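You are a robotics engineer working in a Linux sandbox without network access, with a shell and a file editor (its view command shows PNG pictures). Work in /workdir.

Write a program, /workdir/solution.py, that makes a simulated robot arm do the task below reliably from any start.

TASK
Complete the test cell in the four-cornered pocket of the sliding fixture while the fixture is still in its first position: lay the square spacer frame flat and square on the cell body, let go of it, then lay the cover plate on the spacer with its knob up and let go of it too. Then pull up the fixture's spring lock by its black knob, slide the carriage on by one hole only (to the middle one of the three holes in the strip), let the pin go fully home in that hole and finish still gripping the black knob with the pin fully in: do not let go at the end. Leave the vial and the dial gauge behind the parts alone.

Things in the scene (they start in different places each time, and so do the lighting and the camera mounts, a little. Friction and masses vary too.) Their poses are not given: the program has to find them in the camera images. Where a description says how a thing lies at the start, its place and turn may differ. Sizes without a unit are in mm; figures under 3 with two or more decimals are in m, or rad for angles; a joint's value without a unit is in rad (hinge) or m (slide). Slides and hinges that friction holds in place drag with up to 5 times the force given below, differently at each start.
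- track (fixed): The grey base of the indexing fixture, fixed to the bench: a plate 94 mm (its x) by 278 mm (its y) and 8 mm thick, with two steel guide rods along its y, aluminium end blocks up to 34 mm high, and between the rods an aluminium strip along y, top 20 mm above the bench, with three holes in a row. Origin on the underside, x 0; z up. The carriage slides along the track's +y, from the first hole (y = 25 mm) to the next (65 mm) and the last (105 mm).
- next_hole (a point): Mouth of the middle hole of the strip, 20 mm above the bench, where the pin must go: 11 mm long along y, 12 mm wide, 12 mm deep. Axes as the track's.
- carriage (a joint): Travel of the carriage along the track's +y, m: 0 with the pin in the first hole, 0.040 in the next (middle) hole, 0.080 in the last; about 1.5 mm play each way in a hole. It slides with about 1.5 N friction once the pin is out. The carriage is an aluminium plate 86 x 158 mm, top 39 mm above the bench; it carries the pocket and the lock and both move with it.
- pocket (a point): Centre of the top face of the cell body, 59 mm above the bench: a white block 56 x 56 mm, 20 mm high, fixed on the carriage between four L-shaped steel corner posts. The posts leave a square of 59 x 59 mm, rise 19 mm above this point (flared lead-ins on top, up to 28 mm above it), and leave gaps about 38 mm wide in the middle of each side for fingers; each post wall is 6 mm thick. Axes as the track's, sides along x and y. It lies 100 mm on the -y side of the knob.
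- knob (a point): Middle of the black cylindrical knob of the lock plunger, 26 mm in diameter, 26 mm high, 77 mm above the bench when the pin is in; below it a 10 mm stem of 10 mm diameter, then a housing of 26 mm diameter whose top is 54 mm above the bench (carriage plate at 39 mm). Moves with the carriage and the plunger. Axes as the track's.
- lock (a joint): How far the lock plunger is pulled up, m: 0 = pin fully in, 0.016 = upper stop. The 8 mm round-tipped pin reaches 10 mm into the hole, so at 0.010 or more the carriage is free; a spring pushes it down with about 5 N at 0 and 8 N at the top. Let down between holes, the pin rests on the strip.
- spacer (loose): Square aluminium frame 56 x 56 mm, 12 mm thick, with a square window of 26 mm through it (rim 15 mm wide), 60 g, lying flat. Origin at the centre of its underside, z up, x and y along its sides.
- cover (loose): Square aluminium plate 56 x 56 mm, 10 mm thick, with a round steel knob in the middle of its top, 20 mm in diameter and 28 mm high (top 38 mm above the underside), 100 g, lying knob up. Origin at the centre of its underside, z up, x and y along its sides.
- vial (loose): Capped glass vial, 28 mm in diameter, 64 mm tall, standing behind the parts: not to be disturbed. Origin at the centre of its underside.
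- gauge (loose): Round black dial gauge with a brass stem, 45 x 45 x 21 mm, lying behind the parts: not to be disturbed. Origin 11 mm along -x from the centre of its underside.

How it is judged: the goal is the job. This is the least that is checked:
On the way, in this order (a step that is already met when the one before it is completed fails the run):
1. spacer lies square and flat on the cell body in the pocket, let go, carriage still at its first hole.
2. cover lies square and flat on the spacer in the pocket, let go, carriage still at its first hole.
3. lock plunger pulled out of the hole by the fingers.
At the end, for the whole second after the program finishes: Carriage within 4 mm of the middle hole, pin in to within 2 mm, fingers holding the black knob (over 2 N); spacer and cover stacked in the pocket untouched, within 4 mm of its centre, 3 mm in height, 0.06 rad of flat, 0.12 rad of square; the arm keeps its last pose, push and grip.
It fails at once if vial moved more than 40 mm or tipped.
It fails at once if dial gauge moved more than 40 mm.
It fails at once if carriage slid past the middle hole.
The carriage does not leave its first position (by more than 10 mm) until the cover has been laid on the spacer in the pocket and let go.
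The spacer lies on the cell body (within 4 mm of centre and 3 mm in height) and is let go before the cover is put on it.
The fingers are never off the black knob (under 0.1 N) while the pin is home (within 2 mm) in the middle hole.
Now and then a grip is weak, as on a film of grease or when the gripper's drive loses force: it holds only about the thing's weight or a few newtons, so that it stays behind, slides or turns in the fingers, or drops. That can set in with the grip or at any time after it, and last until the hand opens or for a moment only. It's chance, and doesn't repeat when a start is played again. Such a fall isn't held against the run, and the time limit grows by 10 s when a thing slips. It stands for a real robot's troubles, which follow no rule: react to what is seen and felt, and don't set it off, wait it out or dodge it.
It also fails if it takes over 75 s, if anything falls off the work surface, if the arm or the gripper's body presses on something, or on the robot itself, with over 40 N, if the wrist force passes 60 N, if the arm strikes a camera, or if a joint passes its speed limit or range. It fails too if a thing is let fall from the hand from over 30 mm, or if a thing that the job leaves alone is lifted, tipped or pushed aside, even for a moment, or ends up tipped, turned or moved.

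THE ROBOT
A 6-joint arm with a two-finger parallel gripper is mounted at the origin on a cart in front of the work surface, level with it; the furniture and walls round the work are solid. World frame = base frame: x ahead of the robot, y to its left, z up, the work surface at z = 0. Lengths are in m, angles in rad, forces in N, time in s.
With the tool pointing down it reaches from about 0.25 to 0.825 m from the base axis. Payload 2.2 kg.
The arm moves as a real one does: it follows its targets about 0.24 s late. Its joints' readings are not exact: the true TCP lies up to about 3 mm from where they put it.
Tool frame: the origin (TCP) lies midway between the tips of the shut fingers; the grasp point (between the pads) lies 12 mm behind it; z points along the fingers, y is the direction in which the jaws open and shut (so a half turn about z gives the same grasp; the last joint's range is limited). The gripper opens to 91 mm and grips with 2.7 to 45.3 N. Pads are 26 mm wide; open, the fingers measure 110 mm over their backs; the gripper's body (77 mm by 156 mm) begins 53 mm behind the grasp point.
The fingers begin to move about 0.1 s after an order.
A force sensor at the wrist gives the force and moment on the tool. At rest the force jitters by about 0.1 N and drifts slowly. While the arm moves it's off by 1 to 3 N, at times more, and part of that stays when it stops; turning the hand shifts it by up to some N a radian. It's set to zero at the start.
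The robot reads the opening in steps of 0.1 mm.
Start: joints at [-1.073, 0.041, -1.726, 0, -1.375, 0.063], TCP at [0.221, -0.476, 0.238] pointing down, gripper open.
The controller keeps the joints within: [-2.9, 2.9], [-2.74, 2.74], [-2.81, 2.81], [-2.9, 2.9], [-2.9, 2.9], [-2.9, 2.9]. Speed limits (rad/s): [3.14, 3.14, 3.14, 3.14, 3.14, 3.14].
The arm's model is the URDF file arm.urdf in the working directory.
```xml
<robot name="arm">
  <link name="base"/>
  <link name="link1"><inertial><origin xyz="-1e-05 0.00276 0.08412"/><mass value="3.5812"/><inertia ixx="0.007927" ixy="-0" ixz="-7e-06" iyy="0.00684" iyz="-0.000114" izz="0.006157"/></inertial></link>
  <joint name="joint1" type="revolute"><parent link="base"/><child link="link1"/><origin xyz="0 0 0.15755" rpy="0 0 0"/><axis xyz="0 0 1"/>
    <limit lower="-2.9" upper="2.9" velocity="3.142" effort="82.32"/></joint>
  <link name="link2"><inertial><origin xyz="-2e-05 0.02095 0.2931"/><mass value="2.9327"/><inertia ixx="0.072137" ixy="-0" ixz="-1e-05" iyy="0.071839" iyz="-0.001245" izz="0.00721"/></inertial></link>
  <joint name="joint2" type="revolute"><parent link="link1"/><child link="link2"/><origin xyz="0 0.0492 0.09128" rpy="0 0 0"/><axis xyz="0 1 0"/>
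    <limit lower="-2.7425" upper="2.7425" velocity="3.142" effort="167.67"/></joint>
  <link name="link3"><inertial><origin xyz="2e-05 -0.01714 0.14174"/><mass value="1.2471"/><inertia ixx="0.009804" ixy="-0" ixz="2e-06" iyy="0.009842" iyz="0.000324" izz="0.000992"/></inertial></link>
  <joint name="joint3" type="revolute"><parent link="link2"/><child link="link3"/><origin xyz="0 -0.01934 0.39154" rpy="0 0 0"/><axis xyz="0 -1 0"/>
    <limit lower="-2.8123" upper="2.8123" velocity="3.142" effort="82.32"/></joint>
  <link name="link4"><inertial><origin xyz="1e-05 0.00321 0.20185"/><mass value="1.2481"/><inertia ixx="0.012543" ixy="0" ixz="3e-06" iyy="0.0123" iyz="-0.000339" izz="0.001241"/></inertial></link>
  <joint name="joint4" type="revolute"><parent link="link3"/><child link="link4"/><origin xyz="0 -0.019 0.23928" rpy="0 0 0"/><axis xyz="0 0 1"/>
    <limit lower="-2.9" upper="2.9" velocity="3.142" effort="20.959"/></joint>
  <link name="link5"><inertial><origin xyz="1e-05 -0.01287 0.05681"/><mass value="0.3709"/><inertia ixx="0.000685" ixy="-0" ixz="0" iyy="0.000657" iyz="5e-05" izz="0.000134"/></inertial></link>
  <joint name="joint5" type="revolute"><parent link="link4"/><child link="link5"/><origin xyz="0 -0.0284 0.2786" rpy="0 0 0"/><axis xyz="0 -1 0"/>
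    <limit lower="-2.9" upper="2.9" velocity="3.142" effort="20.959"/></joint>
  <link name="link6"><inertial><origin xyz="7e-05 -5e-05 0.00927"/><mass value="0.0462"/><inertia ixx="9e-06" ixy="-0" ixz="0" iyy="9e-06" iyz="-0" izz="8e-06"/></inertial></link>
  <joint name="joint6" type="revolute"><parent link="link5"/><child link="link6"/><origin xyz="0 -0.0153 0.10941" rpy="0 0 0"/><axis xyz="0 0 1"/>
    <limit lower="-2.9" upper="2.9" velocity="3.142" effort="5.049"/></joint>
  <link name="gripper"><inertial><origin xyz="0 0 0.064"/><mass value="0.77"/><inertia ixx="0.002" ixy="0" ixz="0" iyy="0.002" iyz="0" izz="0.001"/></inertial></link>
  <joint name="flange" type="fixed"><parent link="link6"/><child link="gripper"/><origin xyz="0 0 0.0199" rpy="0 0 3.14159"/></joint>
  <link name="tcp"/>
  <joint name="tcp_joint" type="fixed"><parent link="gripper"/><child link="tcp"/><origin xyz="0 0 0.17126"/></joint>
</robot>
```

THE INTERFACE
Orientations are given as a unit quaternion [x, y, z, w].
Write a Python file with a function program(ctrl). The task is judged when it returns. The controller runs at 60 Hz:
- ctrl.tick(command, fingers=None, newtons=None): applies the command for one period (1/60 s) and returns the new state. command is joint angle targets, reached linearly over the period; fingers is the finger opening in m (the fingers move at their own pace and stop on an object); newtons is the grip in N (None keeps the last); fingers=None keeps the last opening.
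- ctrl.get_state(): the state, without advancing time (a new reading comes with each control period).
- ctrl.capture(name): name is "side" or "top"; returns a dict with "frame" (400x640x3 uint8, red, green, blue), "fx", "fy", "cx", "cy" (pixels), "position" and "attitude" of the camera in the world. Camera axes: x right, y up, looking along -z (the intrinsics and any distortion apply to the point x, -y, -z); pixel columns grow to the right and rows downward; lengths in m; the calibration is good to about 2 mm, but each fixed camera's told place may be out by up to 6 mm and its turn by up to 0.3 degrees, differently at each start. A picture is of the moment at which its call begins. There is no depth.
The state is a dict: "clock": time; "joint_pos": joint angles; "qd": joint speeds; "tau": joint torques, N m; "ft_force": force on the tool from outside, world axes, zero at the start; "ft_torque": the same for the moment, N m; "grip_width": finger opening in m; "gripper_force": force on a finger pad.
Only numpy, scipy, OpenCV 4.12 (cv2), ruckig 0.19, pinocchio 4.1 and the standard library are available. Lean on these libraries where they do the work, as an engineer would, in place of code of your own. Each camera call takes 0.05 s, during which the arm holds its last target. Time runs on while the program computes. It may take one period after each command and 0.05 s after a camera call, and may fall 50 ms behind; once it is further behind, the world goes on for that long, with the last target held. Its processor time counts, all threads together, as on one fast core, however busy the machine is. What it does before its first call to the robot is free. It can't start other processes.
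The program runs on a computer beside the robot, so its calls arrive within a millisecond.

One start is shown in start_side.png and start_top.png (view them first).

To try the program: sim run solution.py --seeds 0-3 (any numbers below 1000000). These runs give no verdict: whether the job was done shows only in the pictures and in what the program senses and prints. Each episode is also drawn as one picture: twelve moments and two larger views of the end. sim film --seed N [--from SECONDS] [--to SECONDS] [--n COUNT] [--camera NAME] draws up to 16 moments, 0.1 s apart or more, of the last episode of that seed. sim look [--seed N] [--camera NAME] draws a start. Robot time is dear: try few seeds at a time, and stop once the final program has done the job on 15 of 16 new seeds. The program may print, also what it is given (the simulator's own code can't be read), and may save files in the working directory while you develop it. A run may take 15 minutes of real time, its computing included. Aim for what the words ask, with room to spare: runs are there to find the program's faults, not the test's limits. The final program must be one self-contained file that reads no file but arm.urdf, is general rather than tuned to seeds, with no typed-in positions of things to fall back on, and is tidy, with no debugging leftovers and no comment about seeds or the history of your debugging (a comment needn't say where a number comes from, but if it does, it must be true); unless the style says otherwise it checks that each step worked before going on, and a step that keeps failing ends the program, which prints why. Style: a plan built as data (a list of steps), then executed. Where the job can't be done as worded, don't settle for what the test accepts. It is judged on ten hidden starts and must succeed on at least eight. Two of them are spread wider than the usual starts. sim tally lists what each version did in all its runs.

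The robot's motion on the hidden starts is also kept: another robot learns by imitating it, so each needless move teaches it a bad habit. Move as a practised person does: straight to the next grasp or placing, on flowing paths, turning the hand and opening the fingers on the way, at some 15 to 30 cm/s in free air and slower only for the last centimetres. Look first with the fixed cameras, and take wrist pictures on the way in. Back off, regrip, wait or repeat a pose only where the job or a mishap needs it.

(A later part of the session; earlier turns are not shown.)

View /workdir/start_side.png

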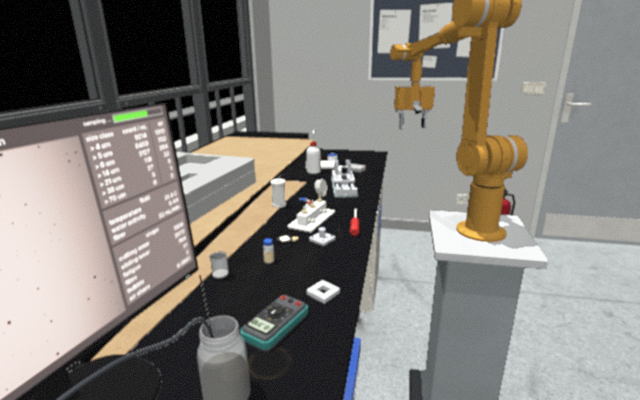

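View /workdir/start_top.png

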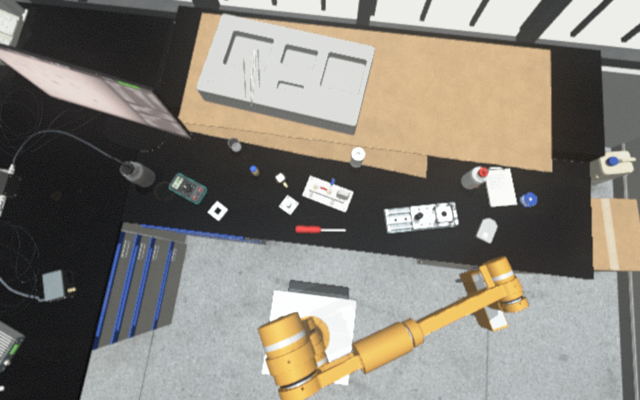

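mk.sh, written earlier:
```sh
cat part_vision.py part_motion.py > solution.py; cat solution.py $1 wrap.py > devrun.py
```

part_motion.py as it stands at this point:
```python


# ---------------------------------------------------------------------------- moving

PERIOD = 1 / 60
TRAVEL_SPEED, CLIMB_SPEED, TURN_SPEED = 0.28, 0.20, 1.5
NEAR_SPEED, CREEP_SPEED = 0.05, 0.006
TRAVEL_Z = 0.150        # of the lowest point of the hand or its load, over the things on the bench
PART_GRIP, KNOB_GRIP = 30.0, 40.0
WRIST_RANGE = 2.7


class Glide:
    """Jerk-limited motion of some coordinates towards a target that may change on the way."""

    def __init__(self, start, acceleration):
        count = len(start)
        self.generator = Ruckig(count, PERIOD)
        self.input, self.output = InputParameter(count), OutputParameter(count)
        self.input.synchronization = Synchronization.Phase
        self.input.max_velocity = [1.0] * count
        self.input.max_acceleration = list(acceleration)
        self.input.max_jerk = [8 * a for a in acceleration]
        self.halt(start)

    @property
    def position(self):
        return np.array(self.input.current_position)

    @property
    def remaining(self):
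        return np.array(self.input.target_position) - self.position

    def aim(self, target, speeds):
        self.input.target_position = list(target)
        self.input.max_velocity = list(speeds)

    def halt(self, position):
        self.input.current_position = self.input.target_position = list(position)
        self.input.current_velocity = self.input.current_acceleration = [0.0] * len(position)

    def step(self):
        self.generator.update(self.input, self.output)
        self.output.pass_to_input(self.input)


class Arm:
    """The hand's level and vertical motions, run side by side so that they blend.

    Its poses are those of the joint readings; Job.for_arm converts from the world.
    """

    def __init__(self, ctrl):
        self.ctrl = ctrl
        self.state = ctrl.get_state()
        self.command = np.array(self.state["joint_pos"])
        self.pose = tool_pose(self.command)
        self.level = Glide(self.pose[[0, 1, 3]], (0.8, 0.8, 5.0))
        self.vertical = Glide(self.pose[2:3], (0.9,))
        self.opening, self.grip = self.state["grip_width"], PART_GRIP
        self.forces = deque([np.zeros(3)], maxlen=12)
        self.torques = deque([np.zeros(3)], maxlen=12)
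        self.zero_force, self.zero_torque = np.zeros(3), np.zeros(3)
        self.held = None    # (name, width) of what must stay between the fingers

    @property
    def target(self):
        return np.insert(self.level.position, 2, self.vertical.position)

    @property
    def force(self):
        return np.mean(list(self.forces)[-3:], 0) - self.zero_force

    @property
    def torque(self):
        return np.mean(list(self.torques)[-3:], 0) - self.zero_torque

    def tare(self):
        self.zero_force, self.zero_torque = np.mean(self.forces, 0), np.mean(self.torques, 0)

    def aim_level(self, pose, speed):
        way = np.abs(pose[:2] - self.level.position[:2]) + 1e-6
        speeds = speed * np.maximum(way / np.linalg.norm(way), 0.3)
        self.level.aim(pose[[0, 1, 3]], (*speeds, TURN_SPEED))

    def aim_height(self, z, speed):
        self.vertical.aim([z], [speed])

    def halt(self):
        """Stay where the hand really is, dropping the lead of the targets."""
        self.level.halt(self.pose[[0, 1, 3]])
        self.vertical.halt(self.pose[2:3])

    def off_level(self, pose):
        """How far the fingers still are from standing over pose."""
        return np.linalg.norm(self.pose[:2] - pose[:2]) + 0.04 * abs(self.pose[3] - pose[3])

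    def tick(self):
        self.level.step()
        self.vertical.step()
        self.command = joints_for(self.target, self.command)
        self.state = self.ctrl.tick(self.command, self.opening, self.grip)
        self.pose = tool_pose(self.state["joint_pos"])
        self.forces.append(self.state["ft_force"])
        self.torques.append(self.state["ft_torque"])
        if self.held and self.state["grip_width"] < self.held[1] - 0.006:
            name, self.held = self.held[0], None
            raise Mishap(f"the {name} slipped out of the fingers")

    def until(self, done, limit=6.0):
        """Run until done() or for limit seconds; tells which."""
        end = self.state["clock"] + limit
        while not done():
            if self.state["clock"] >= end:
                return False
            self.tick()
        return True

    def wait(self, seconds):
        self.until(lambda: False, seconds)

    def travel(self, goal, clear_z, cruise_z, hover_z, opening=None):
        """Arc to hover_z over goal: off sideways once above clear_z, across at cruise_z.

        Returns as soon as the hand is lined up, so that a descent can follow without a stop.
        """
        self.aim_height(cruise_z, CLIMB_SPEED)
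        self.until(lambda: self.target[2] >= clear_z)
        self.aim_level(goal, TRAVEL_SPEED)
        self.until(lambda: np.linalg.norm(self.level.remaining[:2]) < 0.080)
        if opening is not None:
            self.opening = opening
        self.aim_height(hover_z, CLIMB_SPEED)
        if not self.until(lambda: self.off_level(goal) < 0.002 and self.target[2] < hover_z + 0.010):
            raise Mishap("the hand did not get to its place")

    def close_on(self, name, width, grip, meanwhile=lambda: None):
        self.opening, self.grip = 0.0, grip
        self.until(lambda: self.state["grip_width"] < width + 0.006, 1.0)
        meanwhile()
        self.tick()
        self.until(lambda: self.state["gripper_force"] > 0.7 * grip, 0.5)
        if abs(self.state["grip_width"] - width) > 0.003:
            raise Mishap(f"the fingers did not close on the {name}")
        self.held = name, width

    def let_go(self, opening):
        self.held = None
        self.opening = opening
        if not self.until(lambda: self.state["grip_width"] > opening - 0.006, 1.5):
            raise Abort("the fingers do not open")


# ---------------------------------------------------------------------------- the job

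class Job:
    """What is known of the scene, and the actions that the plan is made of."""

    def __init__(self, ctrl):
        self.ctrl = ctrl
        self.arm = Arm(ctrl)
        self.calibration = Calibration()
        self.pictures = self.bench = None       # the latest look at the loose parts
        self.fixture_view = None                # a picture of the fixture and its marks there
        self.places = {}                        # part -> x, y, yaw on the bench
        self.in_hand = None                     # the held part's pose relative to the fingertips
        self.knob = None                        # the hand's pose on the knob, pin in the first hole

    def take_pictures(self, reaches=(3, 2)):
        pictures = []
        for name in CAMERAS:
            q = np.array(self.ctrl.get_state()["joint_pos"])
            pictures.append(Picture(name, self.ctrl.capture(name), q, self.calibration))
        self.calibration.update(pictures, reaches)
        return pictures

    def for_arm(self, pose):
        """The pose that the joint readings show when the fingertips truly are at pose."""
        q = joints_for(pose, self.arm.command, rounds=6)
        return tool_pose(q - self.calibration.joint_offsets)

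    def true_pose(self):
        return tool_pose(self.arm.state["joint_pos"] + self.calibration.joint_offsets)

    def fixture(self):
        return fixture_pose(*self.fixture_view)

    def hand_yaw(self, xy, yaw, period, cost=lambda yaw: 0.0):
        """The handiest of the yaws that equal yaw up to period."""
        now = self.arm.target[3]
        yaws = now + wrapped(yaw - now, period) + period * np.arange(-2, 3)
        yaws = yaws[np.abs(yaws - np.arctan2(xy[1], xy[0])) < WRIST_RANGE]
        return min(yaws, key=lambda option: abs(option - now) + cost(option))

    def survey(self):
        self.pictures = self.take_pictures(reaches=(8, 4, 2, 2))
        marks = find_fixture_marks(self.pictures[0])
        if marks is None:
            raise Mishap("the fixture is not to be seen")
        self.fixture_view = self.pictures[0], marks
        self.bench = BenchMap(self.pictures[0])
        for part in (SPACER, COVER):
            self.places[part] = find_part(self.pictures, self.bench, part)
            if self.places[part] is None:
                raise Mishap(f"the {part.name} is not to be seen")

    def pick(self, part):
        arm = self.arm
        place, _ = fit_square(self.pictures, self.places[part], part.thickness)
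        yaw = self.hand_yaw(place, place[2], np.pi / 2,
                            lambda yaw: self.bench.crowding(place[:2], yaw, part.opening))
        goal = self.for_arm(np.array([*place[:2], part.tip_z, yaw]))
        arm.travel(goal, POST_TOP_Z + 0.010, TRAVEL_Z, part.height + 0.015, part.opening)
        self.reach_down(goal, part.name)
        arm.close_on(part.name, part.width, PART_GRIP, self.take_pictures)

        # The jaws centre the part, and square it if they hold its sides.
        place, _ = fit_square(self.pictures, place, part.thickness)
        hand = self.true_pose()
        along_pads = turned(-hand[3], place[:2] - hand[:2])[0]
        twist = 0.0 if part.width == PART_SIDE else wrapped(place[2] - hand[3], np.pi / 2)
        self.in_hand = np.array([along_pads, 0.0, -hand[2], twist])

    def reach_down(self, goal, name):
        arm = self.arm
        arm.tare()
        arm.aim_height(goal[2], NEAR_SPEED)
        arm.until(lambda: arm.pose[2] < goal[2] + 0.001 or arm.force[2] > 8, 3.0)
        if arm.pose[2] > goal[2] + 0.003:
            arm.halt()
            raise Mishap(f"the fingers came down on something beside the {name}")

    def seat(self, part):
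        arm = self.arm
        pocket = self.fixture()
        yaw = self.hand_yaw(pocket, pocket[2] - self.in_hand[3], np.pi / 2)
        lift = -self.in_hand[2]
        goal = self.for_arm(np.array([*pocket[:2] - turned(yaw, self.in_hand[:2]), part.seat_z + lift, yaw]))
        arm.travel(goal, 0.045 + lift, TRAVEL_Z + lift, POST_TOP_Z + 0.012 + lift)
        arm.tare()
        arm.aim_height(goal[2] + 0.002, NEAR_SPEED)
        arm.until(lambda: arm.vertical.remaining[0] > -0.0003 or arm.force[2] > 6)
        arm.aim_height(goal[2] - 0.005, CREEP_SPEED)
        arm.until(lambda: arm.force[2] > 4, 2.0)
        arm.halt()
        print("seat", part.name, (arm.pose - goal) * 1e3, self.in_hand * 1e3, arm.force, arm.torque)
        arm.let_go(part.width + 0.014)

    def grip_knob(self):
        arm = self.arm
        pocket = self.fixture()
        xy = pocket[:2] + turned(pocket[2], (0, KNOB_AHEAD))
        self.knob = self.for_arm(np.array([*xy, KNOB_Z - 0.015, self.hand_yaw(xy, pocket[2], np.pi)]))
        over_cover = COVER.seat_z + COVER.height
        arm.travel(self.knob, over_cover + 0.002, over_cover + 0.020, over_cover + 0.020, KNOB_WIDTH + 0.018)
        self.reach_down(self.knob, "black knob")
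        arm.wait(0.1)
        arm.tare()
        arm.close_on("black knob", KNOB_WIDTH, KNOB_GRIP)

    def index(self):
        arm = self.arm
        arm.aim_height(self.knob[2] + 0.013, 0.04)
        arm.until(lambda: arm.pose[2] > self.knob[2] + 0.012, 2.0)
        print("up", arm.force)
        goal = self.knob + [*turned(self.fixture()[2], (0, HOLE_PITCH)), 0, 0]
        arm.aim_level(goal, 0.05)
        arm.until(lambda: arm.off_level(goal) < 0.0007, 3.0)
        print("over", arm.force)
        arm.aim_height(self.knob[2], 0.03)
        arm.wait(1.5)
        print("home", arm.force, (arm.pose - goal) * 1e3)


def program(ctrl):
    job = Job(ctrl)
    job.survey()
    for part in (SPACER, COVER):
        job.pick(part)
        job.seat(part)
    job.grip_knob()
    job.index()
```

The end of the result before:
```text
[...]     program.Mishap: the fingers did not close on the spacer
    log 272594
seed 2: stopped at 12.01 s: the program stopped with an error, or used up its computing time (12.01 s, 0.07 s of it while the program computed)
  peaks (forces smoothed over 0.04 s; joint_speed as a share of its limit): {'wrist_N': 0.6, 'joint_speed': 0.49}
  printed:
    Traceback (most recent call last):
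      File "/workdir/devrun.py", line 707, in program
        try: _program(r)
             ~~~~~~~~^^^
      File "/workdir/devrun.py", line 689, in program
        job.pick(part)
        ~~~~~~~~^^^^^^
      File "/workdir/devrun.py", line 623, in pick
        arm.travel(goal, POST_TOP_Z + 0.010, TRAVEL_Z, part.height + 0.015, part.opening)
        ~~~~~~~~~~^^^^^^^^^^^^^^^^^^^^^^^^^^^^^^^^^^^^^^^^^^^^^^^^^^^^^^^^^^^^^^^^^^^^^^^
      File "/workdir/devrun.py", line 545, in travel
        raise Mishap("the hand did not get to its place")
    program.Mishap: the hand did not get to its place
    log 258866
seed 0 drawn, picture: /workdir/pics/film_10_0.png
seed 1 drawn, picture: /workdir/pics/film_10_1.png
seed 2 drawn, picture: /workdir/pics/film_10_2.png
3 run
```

```bash
cd /workdir; python3 plot.py 272818 0 12 20; python3 plot.py 272594 3 5.1 4
```

```text
0.20 [  221.   -475.8   237.6 -1136. ] [  221.   -475.8   237.6 -1136. ] [-0.1 -0.  -0.2] [-0.4 -0.   0.4] 91.3 0.0
0.53 [ 219.4 -471.5  202.4 -926.9] [  221.4  -476.6   234.2 -1100.1] [-0.5  0.7 -1.3] [-0.8 -0.6  0.1] 91.3 0.0
0.87 [ 215.8 -461.4  151.3 -429.7] [ 218.1 -470.6  187.3 -764.4] [-3.2 -1.  -1.3] [ 1.9  8.5  1.7] 91.3 0.0
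1.20 [ 212.1 -451.3  150.    70.3] [ 213.8 -459.8  154.5 -278.5] [-4.5 -0.2 -0.9] [-3.4 16.8  3.2] 91.3 0.0
1.53 [ 208.5 -441.2  150.   570.3] [ 210.3 -449.7  151.7  220.8] [-8.7 -3.3 -0.7] [-13.2  26.7   7.5] 91.3 0.0
1.87 [ 204.8 -431.   150.  1070.3] [ 206.6 -439.6  151.6  720.7] [-7.5 -7.8 -0.1] [-23.1  28.4   9.2] 91.3 0.0
2.20 [ 201.1 -420.9  150.  1570.3] [ 203.  -429.5  151.6 1220.7] [ -8.5 -11.3   0.1] [-32.5  24.9  11.4] 91.3 0.0
2.53 [ 197.5 -410.7  150.  2070.3] [ 199.5 -419.6  151.6 1701. ] [ -7.  -13.3   0.3] [-41.1  17.6  14.4] 91.3 0.0
2.87 [ 193.8 -400.6  150.  2570.3] [ 196.1 -409.1  151.1 1838.8] [ -3.8 -13.9   0.1] [-44.  14.  13.] 91.3 0.0
3.20 [ 190.1 -390.4  150.  3070.3] [ 193.1 -398.2  150.2 1853.9] [ -3.9 -13.9  -0.2] [-43.8  13.4  12.4] 91.3 0.0
3.53 [ 186.5 -380.3  150.  3570.3] [ 189.1 -387.4  150.1 1858.6] [ -3.2 -13.1  -0.9] [-42.3  13.4  12.3] 91.3 0.0
3.87 [ 182.8 -370.1  150.  4070.3] [ 185.4 -377.1  150.  1863.2] [ -3.3 -13.4  -0.3] [-42.9  13.4  12.2] 91.3 0.0
4.20 [ 179.1 -360.   150.  4570.3] [ 181.7 -366.9  150.  1868.2] [ -3.1 -13.8   0.3] [-43.6  13.1  12.9] 91.3 0.0
4.53 [ 175.5 -349.8  150.  5070.3] [ 178.  -356.8  150.  1873.4] [ -3.2 -13.   -0.4] [-42.9  12.3  14. ] 91.3 0.0
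4.87 [ 171.8 -339.7  150.  5570.3] [ 174.3 -346.6  150.  1878.9] [ -3.3 -13.9  -0. ] [-43.9  13.5  13.8] 91.3 0.0
5.20 [ 168.1 -329.6  150.  6070.3] [ 170.7 -336.5  150.  1884.7] [ -3.5 -14.4  -0.5] [-44.8  14.2  12.8] 91.3 0.0
5.53 [ 164.4 -319.4  150.  6570.3] [ 167.  -326.3  150.  1890.8] [ -3.2 -13.8   0.2] [-43.2  12.   11.6] 91.3 0.0
5.87 [ 160.8 -309.3  150.  7070.3] [ 163.3 -316.2  150.  1897.3] [ -3.  -14.1   0. ] [-43.   12.2  12.7] 91.3 0.0
6.20 [ 157.1 -299.1  140.9 7570.3] [ 159.7 -306.1  149.8 1904.3] [ -3.3 -13.7   0.4] [-43.7  11.9  12.4] 84.4 0.0
6.53 [ 153.4 -289.    78.1 8070.3] [ 156.2 -296.1  122.  1911.6] [ -4.9 -14.8   0.5] [-43.5  13.   12.8] 74.1 0.0
6.87 [ 149.8 -278.8   28.  8570.3] [ 152.5 -286.1   59.8 1919.5] [ -2.9 -13.4   1.6] [-41.3  12.5  12.7] 74.1 0.0
7.20 [ 146.1 -268.7   27.  9070.3] [ 148.3 -275.1   29.3 1927.8] [ -3.4 -13.4  -0.1] [-44.6  10.3  11.7] 74.1 0.0
7.53 [ 142.4 -258.5   27.  9570.3] [ 145.6 -266.3   26.9 1936.8] [ -2.8 -13.1  -0.1] [-43.   11.1  13.4] 74.1 0.0
7.87 [  138.8  -248.4    27.  10070.3] [ 141.6 -255.7   27.  1946.4] [ -2.7 -13.5   0.4] [-42.4   9.7  10.9] 74.1 0.0
8.20 [  135.1  -238.3    27.  10570.3] [ 137.7 -245.2   27.  1956.8] [ -3.5 -13.4   0.1] [-44.2  11.8  12.8] 74.1 0.0
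8.53 [  131.4  -228.1    27.  11070.3] [ 134.  -235.    27.  1967.9] [ -2.8 -13.1  -0.5] [-42.9   8.8  12.7] 74.1 0.0
8.87 [  127.8  -218.     27.  11570.3] [ 130.3 -224.9   27.  1980. ] [ -3.2 -13.6  -0.7] [-43.8  10.3  12. ] 74.1 0.0
9.20 [  124.1  -207.8    27.  12070.3] [ 126.6 -214.7   27.  1993.1] [ -2.5 -14.3  -0.3] [-45.5  10.7  11.7] 74.1 0.0
9.53 [  120.4  -197.7    27.  12570.3] [ 123.  -204.6   27.  2007.4] [ -2.2 -13.8  -0.5] [-45.    9.7  13.2] 74.1 0.0
9.87 [  116.8  -187.5    27.  13070.3] [ 119.3 -194.4   27.  2023. ] [ -2.8 -13.8  -0.2] [-43.5   9.   10.9] 74.1 0.0
10.20 [  113.1  -177.4    27.  13570.3] [ 115.6 -184.3   27.1 2040. ] [ -2.7 -13.3  -0.5] [-44.5  11.   13.8] 74.1 0.0
10.53 [  109.4  -167.2    27.  14070.3] [ 112.  -174.1   27.1 2058.9] [ -2.  -14.    0.3] [-45.5   9.3  11.3] 74.1 0.0
10.87 [  105.8  -157.1    27.  14570.3] [ 108.3 -164.    27.1 2079.7] [ -2.8 -14.3  -0.1] [-45.2   9.3  12.5] 74.1 0.0
11.20 [  102.1  -146.9    27.  15070.3] [ 104.6 -153.8   27.1 2102.8] [ -2.7 -13.1  -0.7] [-44.8   8.5  11.1] 74.1 0.0
11.53 [   98.4  -136.8    27.  15570.3] [ 105.4 -148.4   34.6 2128.7] [ -2.  -14.1  -0.4] [-45.3   8.   10.3] 74.1 0.0
11.87 [   94.8  -126.7    27.  16070.3] [ 109.8 -145.3   49.6 2157.9] [ -2.6 -14.1  -0.1] [-42.7   8.7  10.7] 74.1 0.0
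3.00 [  280.9   172.4   150.   2770.2] [  274.4   111.6   148.   2421.7] [-8.6  5.2 -0.5] [ 6.2  4.   2.3] 91.3 0.0
3.07 [  282.3   189.    150.   2870.2] [  275.8   128.    148.2  2521.8] [-8.2  5.2 -0.9] [ 4.5  3.5  4.5] 91.3 0.0
3.13 [  283.8   205.6   149.8  2970.2] [  277.2   144.4   148.3  2621.8] [-8.8  5.1  1.1] [ 3.7  5.4  2.4] 91.3 0.0
3.20 [  285.2   222.2   148.1  3070.2] [  278.7   160.9   148.4  2721.9] [-5.1  4.6 -2.5] [ 5.1  7.2  1.9] 90.9 0.0
3.27 [  286.7   238.    142.8  3166.4] [  280.2   177.3   148.5  2821.9] [-7.   4.9 -1.4] [ 4.8  5.2  0.3] 86.0 0.0
3.33 [  288.1   251.1   133.6  3248. ] [  281.8   193.9   147.8  2921.6] [-8.9  3.8 -1.7] [ 4.5  4.9  0.6] 79.2 0.0
3.40 [  289.6   260.7   121.4  3307.8] [  283.4   210.1   145.6  3018.9] [-6.6  2.3  0.5] [ 4.6  4.8  1.3] 75.3 0.0
3.47 [  291.    266.7   108.1  3345.4] [  285.1   225.2   140.7  3108.8] [-7.5  3.6  0.9] [ 5.1  3.5 -0.3] 74.3 0.0
3.53 [  292.4   269.3    94.7  3361.6] [  286.5   238.3   133.   3186.5] [-11.6   3.   -0.1] [ 6.2  4.2 -0.5] 74.1 0.0
3.60 [  292.8   269.7    81.4  3364.5] [  287.8   248.6   123.   3248.1] [-7.3  2.5 -2. ] [ 5.6  4.8 -0.7] 74.1 0.0
3.67 [  292.8   269.7    68.1  3364.5] [  288.9   255.9   111.4  3292.1] [-8.1  2.9 -1.4] [ 4.9  6.2 -0.4] 74.1 0.0
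3.73 [  292.8   269.7    54.8  3364.5] [  290.7   261.5   100.3  3320.7] [-6.6  2.7 -1. ] [ 3.2  6.1 -2.6] 74.1 0.0
3.80 [  292.8   269.7    42.6  3364.5] [  293.4   266.6    90.   3338.1] [-5.4  2.1  0.6] [ 6.8  1.8 -2.5] 74.1 0.0
3.87 [  292.8   269.7    33.7  3364.5] [  294.8   269.5    78.3  3348.5] [-7.5  2.2 -1.1] [ 4.   4.  -2.7] 74.1 0.0
3.93 [  292.8   269.7    28.7  3364.5] [  295.1   270.4    65.8  3354.4] [-9.   2.2 -3.2] [ 3.2  5.9 -2.5] 74.1 0.0
4.00 [  292.8   269.7    27.1  3364.5] [  294.9   270.6    54.4  3357.8] [-7.5  2.3 -1.4] [ 1.2  5.7 -3.5] 74.1 0.0
4.07 [  292.8   269.7    27.   3364.5] [  294.7   270.5    45.4  3359.7] [-6.8  2.9 -0.2] [ 0.9  5.5 -3. ] 74.1 0.0
4.13 [  292.8   269.7    27.   3364.5] [  294.5   270.5    38.9  3361.1] [-6.7  2.2 -0.1] [ 1.4  5.1 -3.1] 74.1 0.0
4.20 [  292.8   269.7    27.4  3364.5] [  294.1   270.3    34.5  3362.1] [-7.1  1.4 -0.2] [ 1.   5.8 -1.6] 74.1 0.0
4.27 [  292.8   269.7    29.5  3364.5] [  293.8   270.2    31.7  3362.8] [-6.4  1.7 -0. ] [ 1.   5.6 -2.5] 72.8 0.0
4.33 [  292.8   269.7    32.8  3364.5] [  293.6   270.1    30.3  3363.3] [-7.2  1.9  0.2] [ 1.3  5.1 -2. ] 67.2 0.0
4.40 [  292.8   269.7    36.2  3364.5] [  293.4   270.1    30.1  3363.7] [-7.2  2.2  0.3] [ 3.9  4.3 -2.2] 60.2 0.0
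4.57 [  292.8   269.7    39.5  3364.5] [  292.6   269.4    31.   3364.3] [-6.5  2.   0.1] [ 1.1  5.3 -3. ] 41.9 0.0
4.63 [  292.8   269.7    42.8  3364.5] [  292.    268.8    32.3  3364.4] [-6.  2. -0.] [ 2.2  5.  -2.4] 34.4 0.0
4.70 [  292.8   269.7    46.2  3364.5] [  291.5   268.3    34.1  3364.4] [-6.5  1.3 -0.7] [ 2.4  6.8 -2.1] 27.0 0.0
4.77 [  292.8   269.7    49.5  3364.5] [  290.9   267.6    36.3  3364.5] [-6.6  1.8 -0. ] [ 2.   4.5 -1.7] 19.6 0.0
4.83 [  292.8   269.7    52.8  3364.5] [  290.2   266.9    38.7  3364.5] [-7.   1.9 -0. ] [ 1.   6.3 -2.8] 12.2 0.0
4.90 [  292.8   269.7    56.2  3364.5] [  290.3   267.1    42.1  3364.5] [-7.2  1.9 -0.2] [ 1.3  4.5 -2.4] 4.8 0.0
4.97 [  292.8   269.7    59.5  3364.5] [  291.1   267.9    46.1  3364.5] [-7.2  0.7  0.1] [ 1.5  4.9 -1.7] 1.1 0.0
```

```bash
cd /workdir; python3 - <<'E'
s=open('part_motion.py').read()
s=s.replace("""        q = joints_for(pose, self.arm.command, rounds=6)
""","""        q = self.arm.command.copy()
        q[0] = np.arctan2(pose[1], pose[0])
        q[5] = q[0] - pose[3]
        q = joints_for(pose, q, rounds=8)
""")
open('part_motion.py','w').write(s)
E
sh mk.sh; python3 - <<'E'
import numpy as np,solution as S
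class C:
    def get_state(s): return dict(joint_pos=np.array([-1.0734,.04163,-1.72705,.00013,-1.3746,.0626]),grip_width=.09)
j=S.Job(C());r=np.random.default_rng(0);w=0
for i in range(3000):
    a=r.uniform(-1.2,1.2);d=r.uniform(.3,.8);p=np.array([d*np.cos(a),d*np.sin(a),r.uniform(0,.2),a+r.uniform(-2.7,2.7)])
    w=max(w,abs(j.for_arm(p)-p).max())
print(w)
E
sim run devrun.py --seeds 0-2
```

```text
2.653589793677469e-06
seed 0: ran (33.82 s, 0.1 s of it while the program computed)
  peaks (forces smoothed over 0.04 s; joint_speed as a share of its limit): {'wrist_N': 15.16, 'joint_speed': 0.3}
  printed:
    seat spacer [ 0.04 -0.03  0.04 -0.03] [ 1.56  0.   -3.4   0.  ] [-0.11 -0.33  4.08] [0.12 0.14 0.01]
    seat cover [ 0.13 -0.38 -0.08  0.01] [  0.02   0.   -15.29   0.26] [-0.84  0.86  4.47] [0.18 0.13 0.  ]
    up [10.32 -7.27 -6.56]
    over [ 4.48 -5.94 -6.61]
    home [ 1.69 -4.75 -4.44] [-0.13 -0.88  0.82 -0.79]
    log 272818
seed 1: stopped at 16.56 s: the program stopped with an error, or used up its computing time (16.56 s, 0.09 s of it while the program computed)
  peaks (forces smoothed over 0.04 s; joint_speed as a share of its limit): {'wrist_N': 6.36, 'joint_speed': 0.29}
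  printed:
    Traceback (most recent call last):
      File "/workdir/devrun.py", line 710, in program
        try: _program(r)
             ~~~~~~~~^^^
      File "/workdir/devrun.py", line 693, in program
        job.seat(part)
        ~~~~~~~~^^^^^^
      File "/workdir/devrun.py", line 652, in seat
        arm.travel(goal, 0.045 + lift, TRAVEL_Z + lift, POST_TOP_Z + 0.012 + lift)
        ~~~~~~~~~~^^^^^^^^^^^^^^^^^^^^^^^^^^^^^^^^^^^^^^^^^^^^^^^^^^^^^^^^^^^^^^^^
      File "/workdir/devrun.py", line 540, in travel
        self.until(lambda: np.linalg.norm(self.level.remaining[:2]) < 0.080)
        ~~~~~~~~~~^^^^^^^^^^^^^^^^^^^^^^^^^^^^^^^^^^^^^^^^^^^^^^^^^^^^^^^^^^
      File "/workdir/devrun.py", line 526, in until
        self.tick()
        ~~~~~~~~~^^
      File "/workdir/devrun.py", line 518, in tick
        raise Mishap(f"the {name} slipped out of the fingers")
    program.Mishap: the cover slipped out of the fingers
    seat spacer [ 0.18 -0.47  2.74 -0.5 ] [-0.85  0.   -3.07  0.  ] [-0.87  0.62  4.43] [ 0.14  0.32 -0.03]
    log 272594
seed 2: ran (32.02 s, 0.08 s of it while the program computed)
  peaks (forces smoothed over 0.04 s; joint_speed as a share of its limit): {'wrist_N': 14.75, 'joint_speed': 0.43}
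  printed:
    seat spacer [ 0.04 -0.03  0.03 -0.04] [ 2.4   0.   -2.71  0.  ] [-0.23  0.51  4.42] [ 0.18  0.2  -0.  ]
    seat cover [ 0.59 -1.05  6.86 -0.5 ] [  0.3    0.   -15.4   -0.69] [-0.18  0.11  4.14] [ 0.12  0.11 -0.01]
    up [11.2  -5.24 -6.78]
    over [ 5.07 -4.18 -7.56]
    home [ 1.48 -0.56 -2.15] [0.38 0.73 0.16 1.05]
    log 258866
seed 0 drawn, picture: /workdir/pics/film_13_0.png
seed 1 drawn, picture: /workdir/pics/film_13_1.png
seed 2 drawn, picture: /workdir/pics/film_13_2.png
3 run
```

```bash
cd /workdir; python3 plot.py 272594; cp /tmp/p.png /tmp/p1.png;  python3 plot.py 258866; cp /tmp/p.png /tmp/p2.png; python3 plot.py 272818
```

View /tmp/p.png

View /tmp/p1.png

View /tmp/p2.png

View /workdir/pics/film_13_2.png

View /workdir/pics/film_13_1.png

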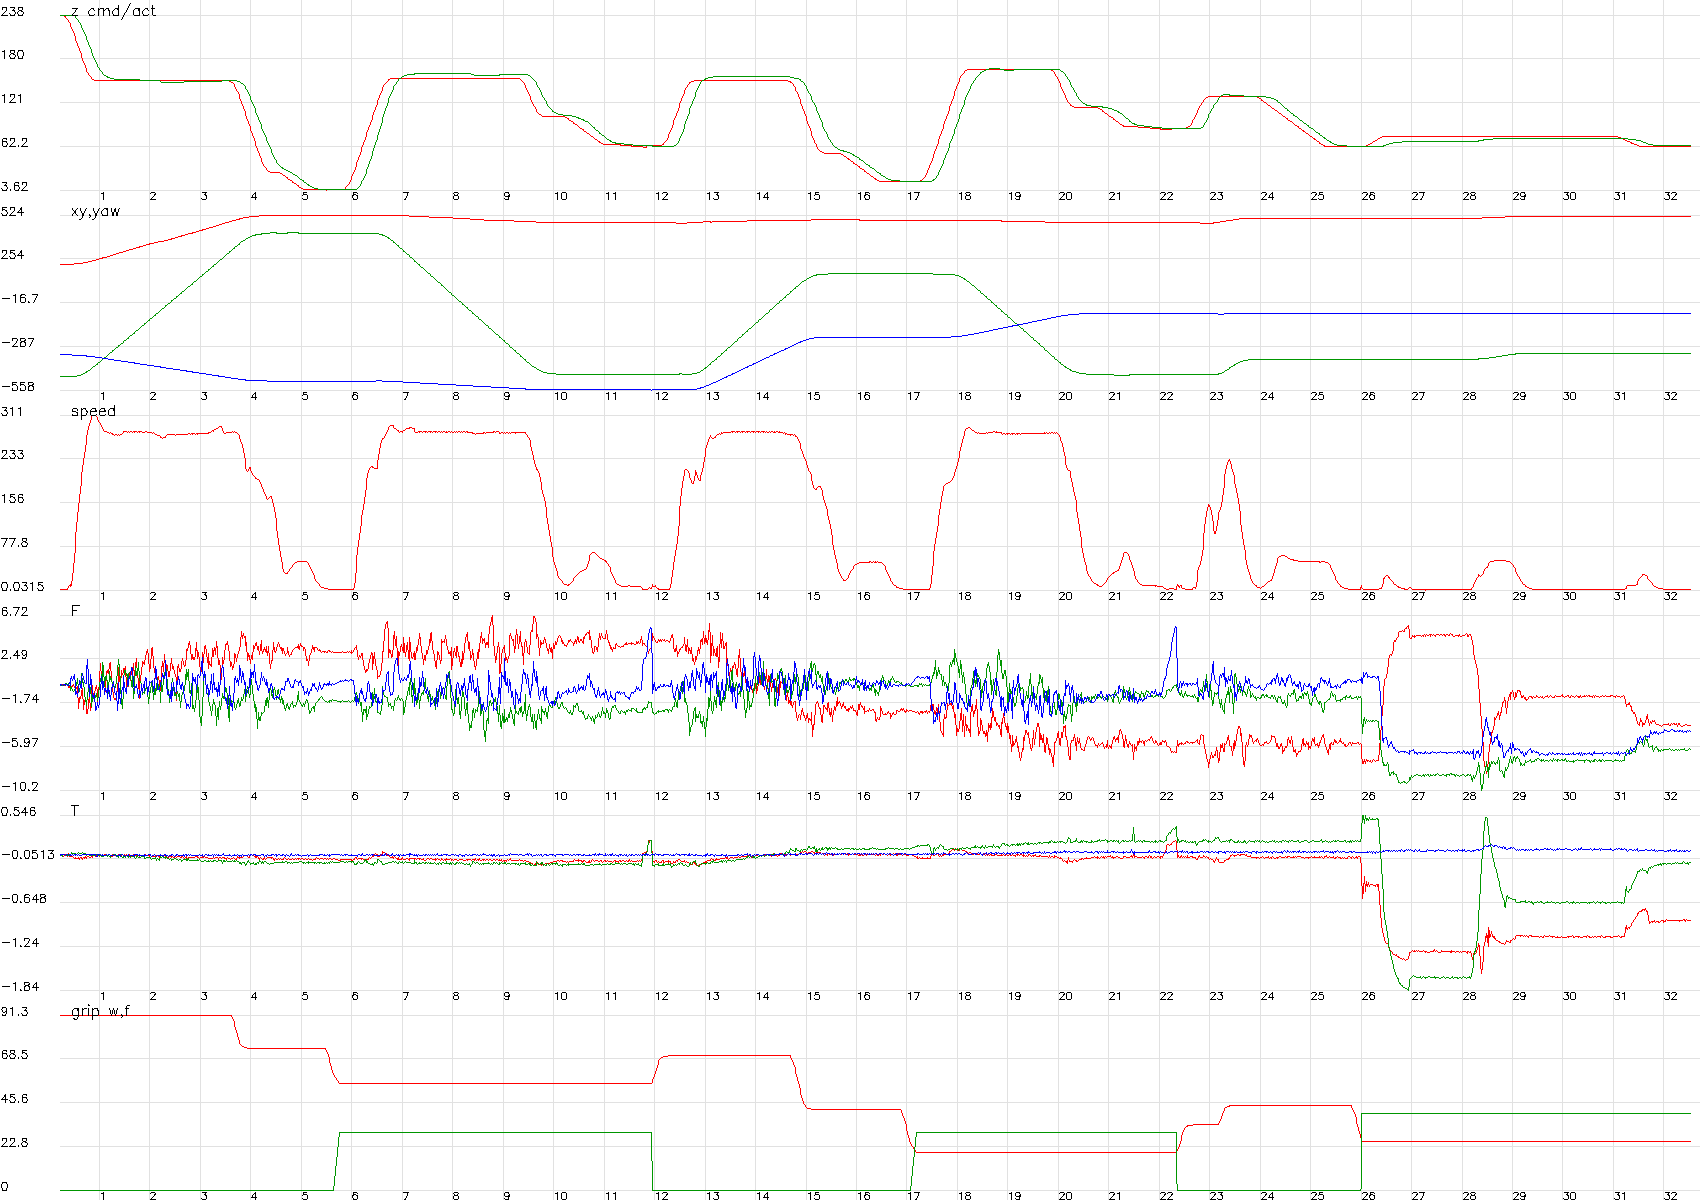

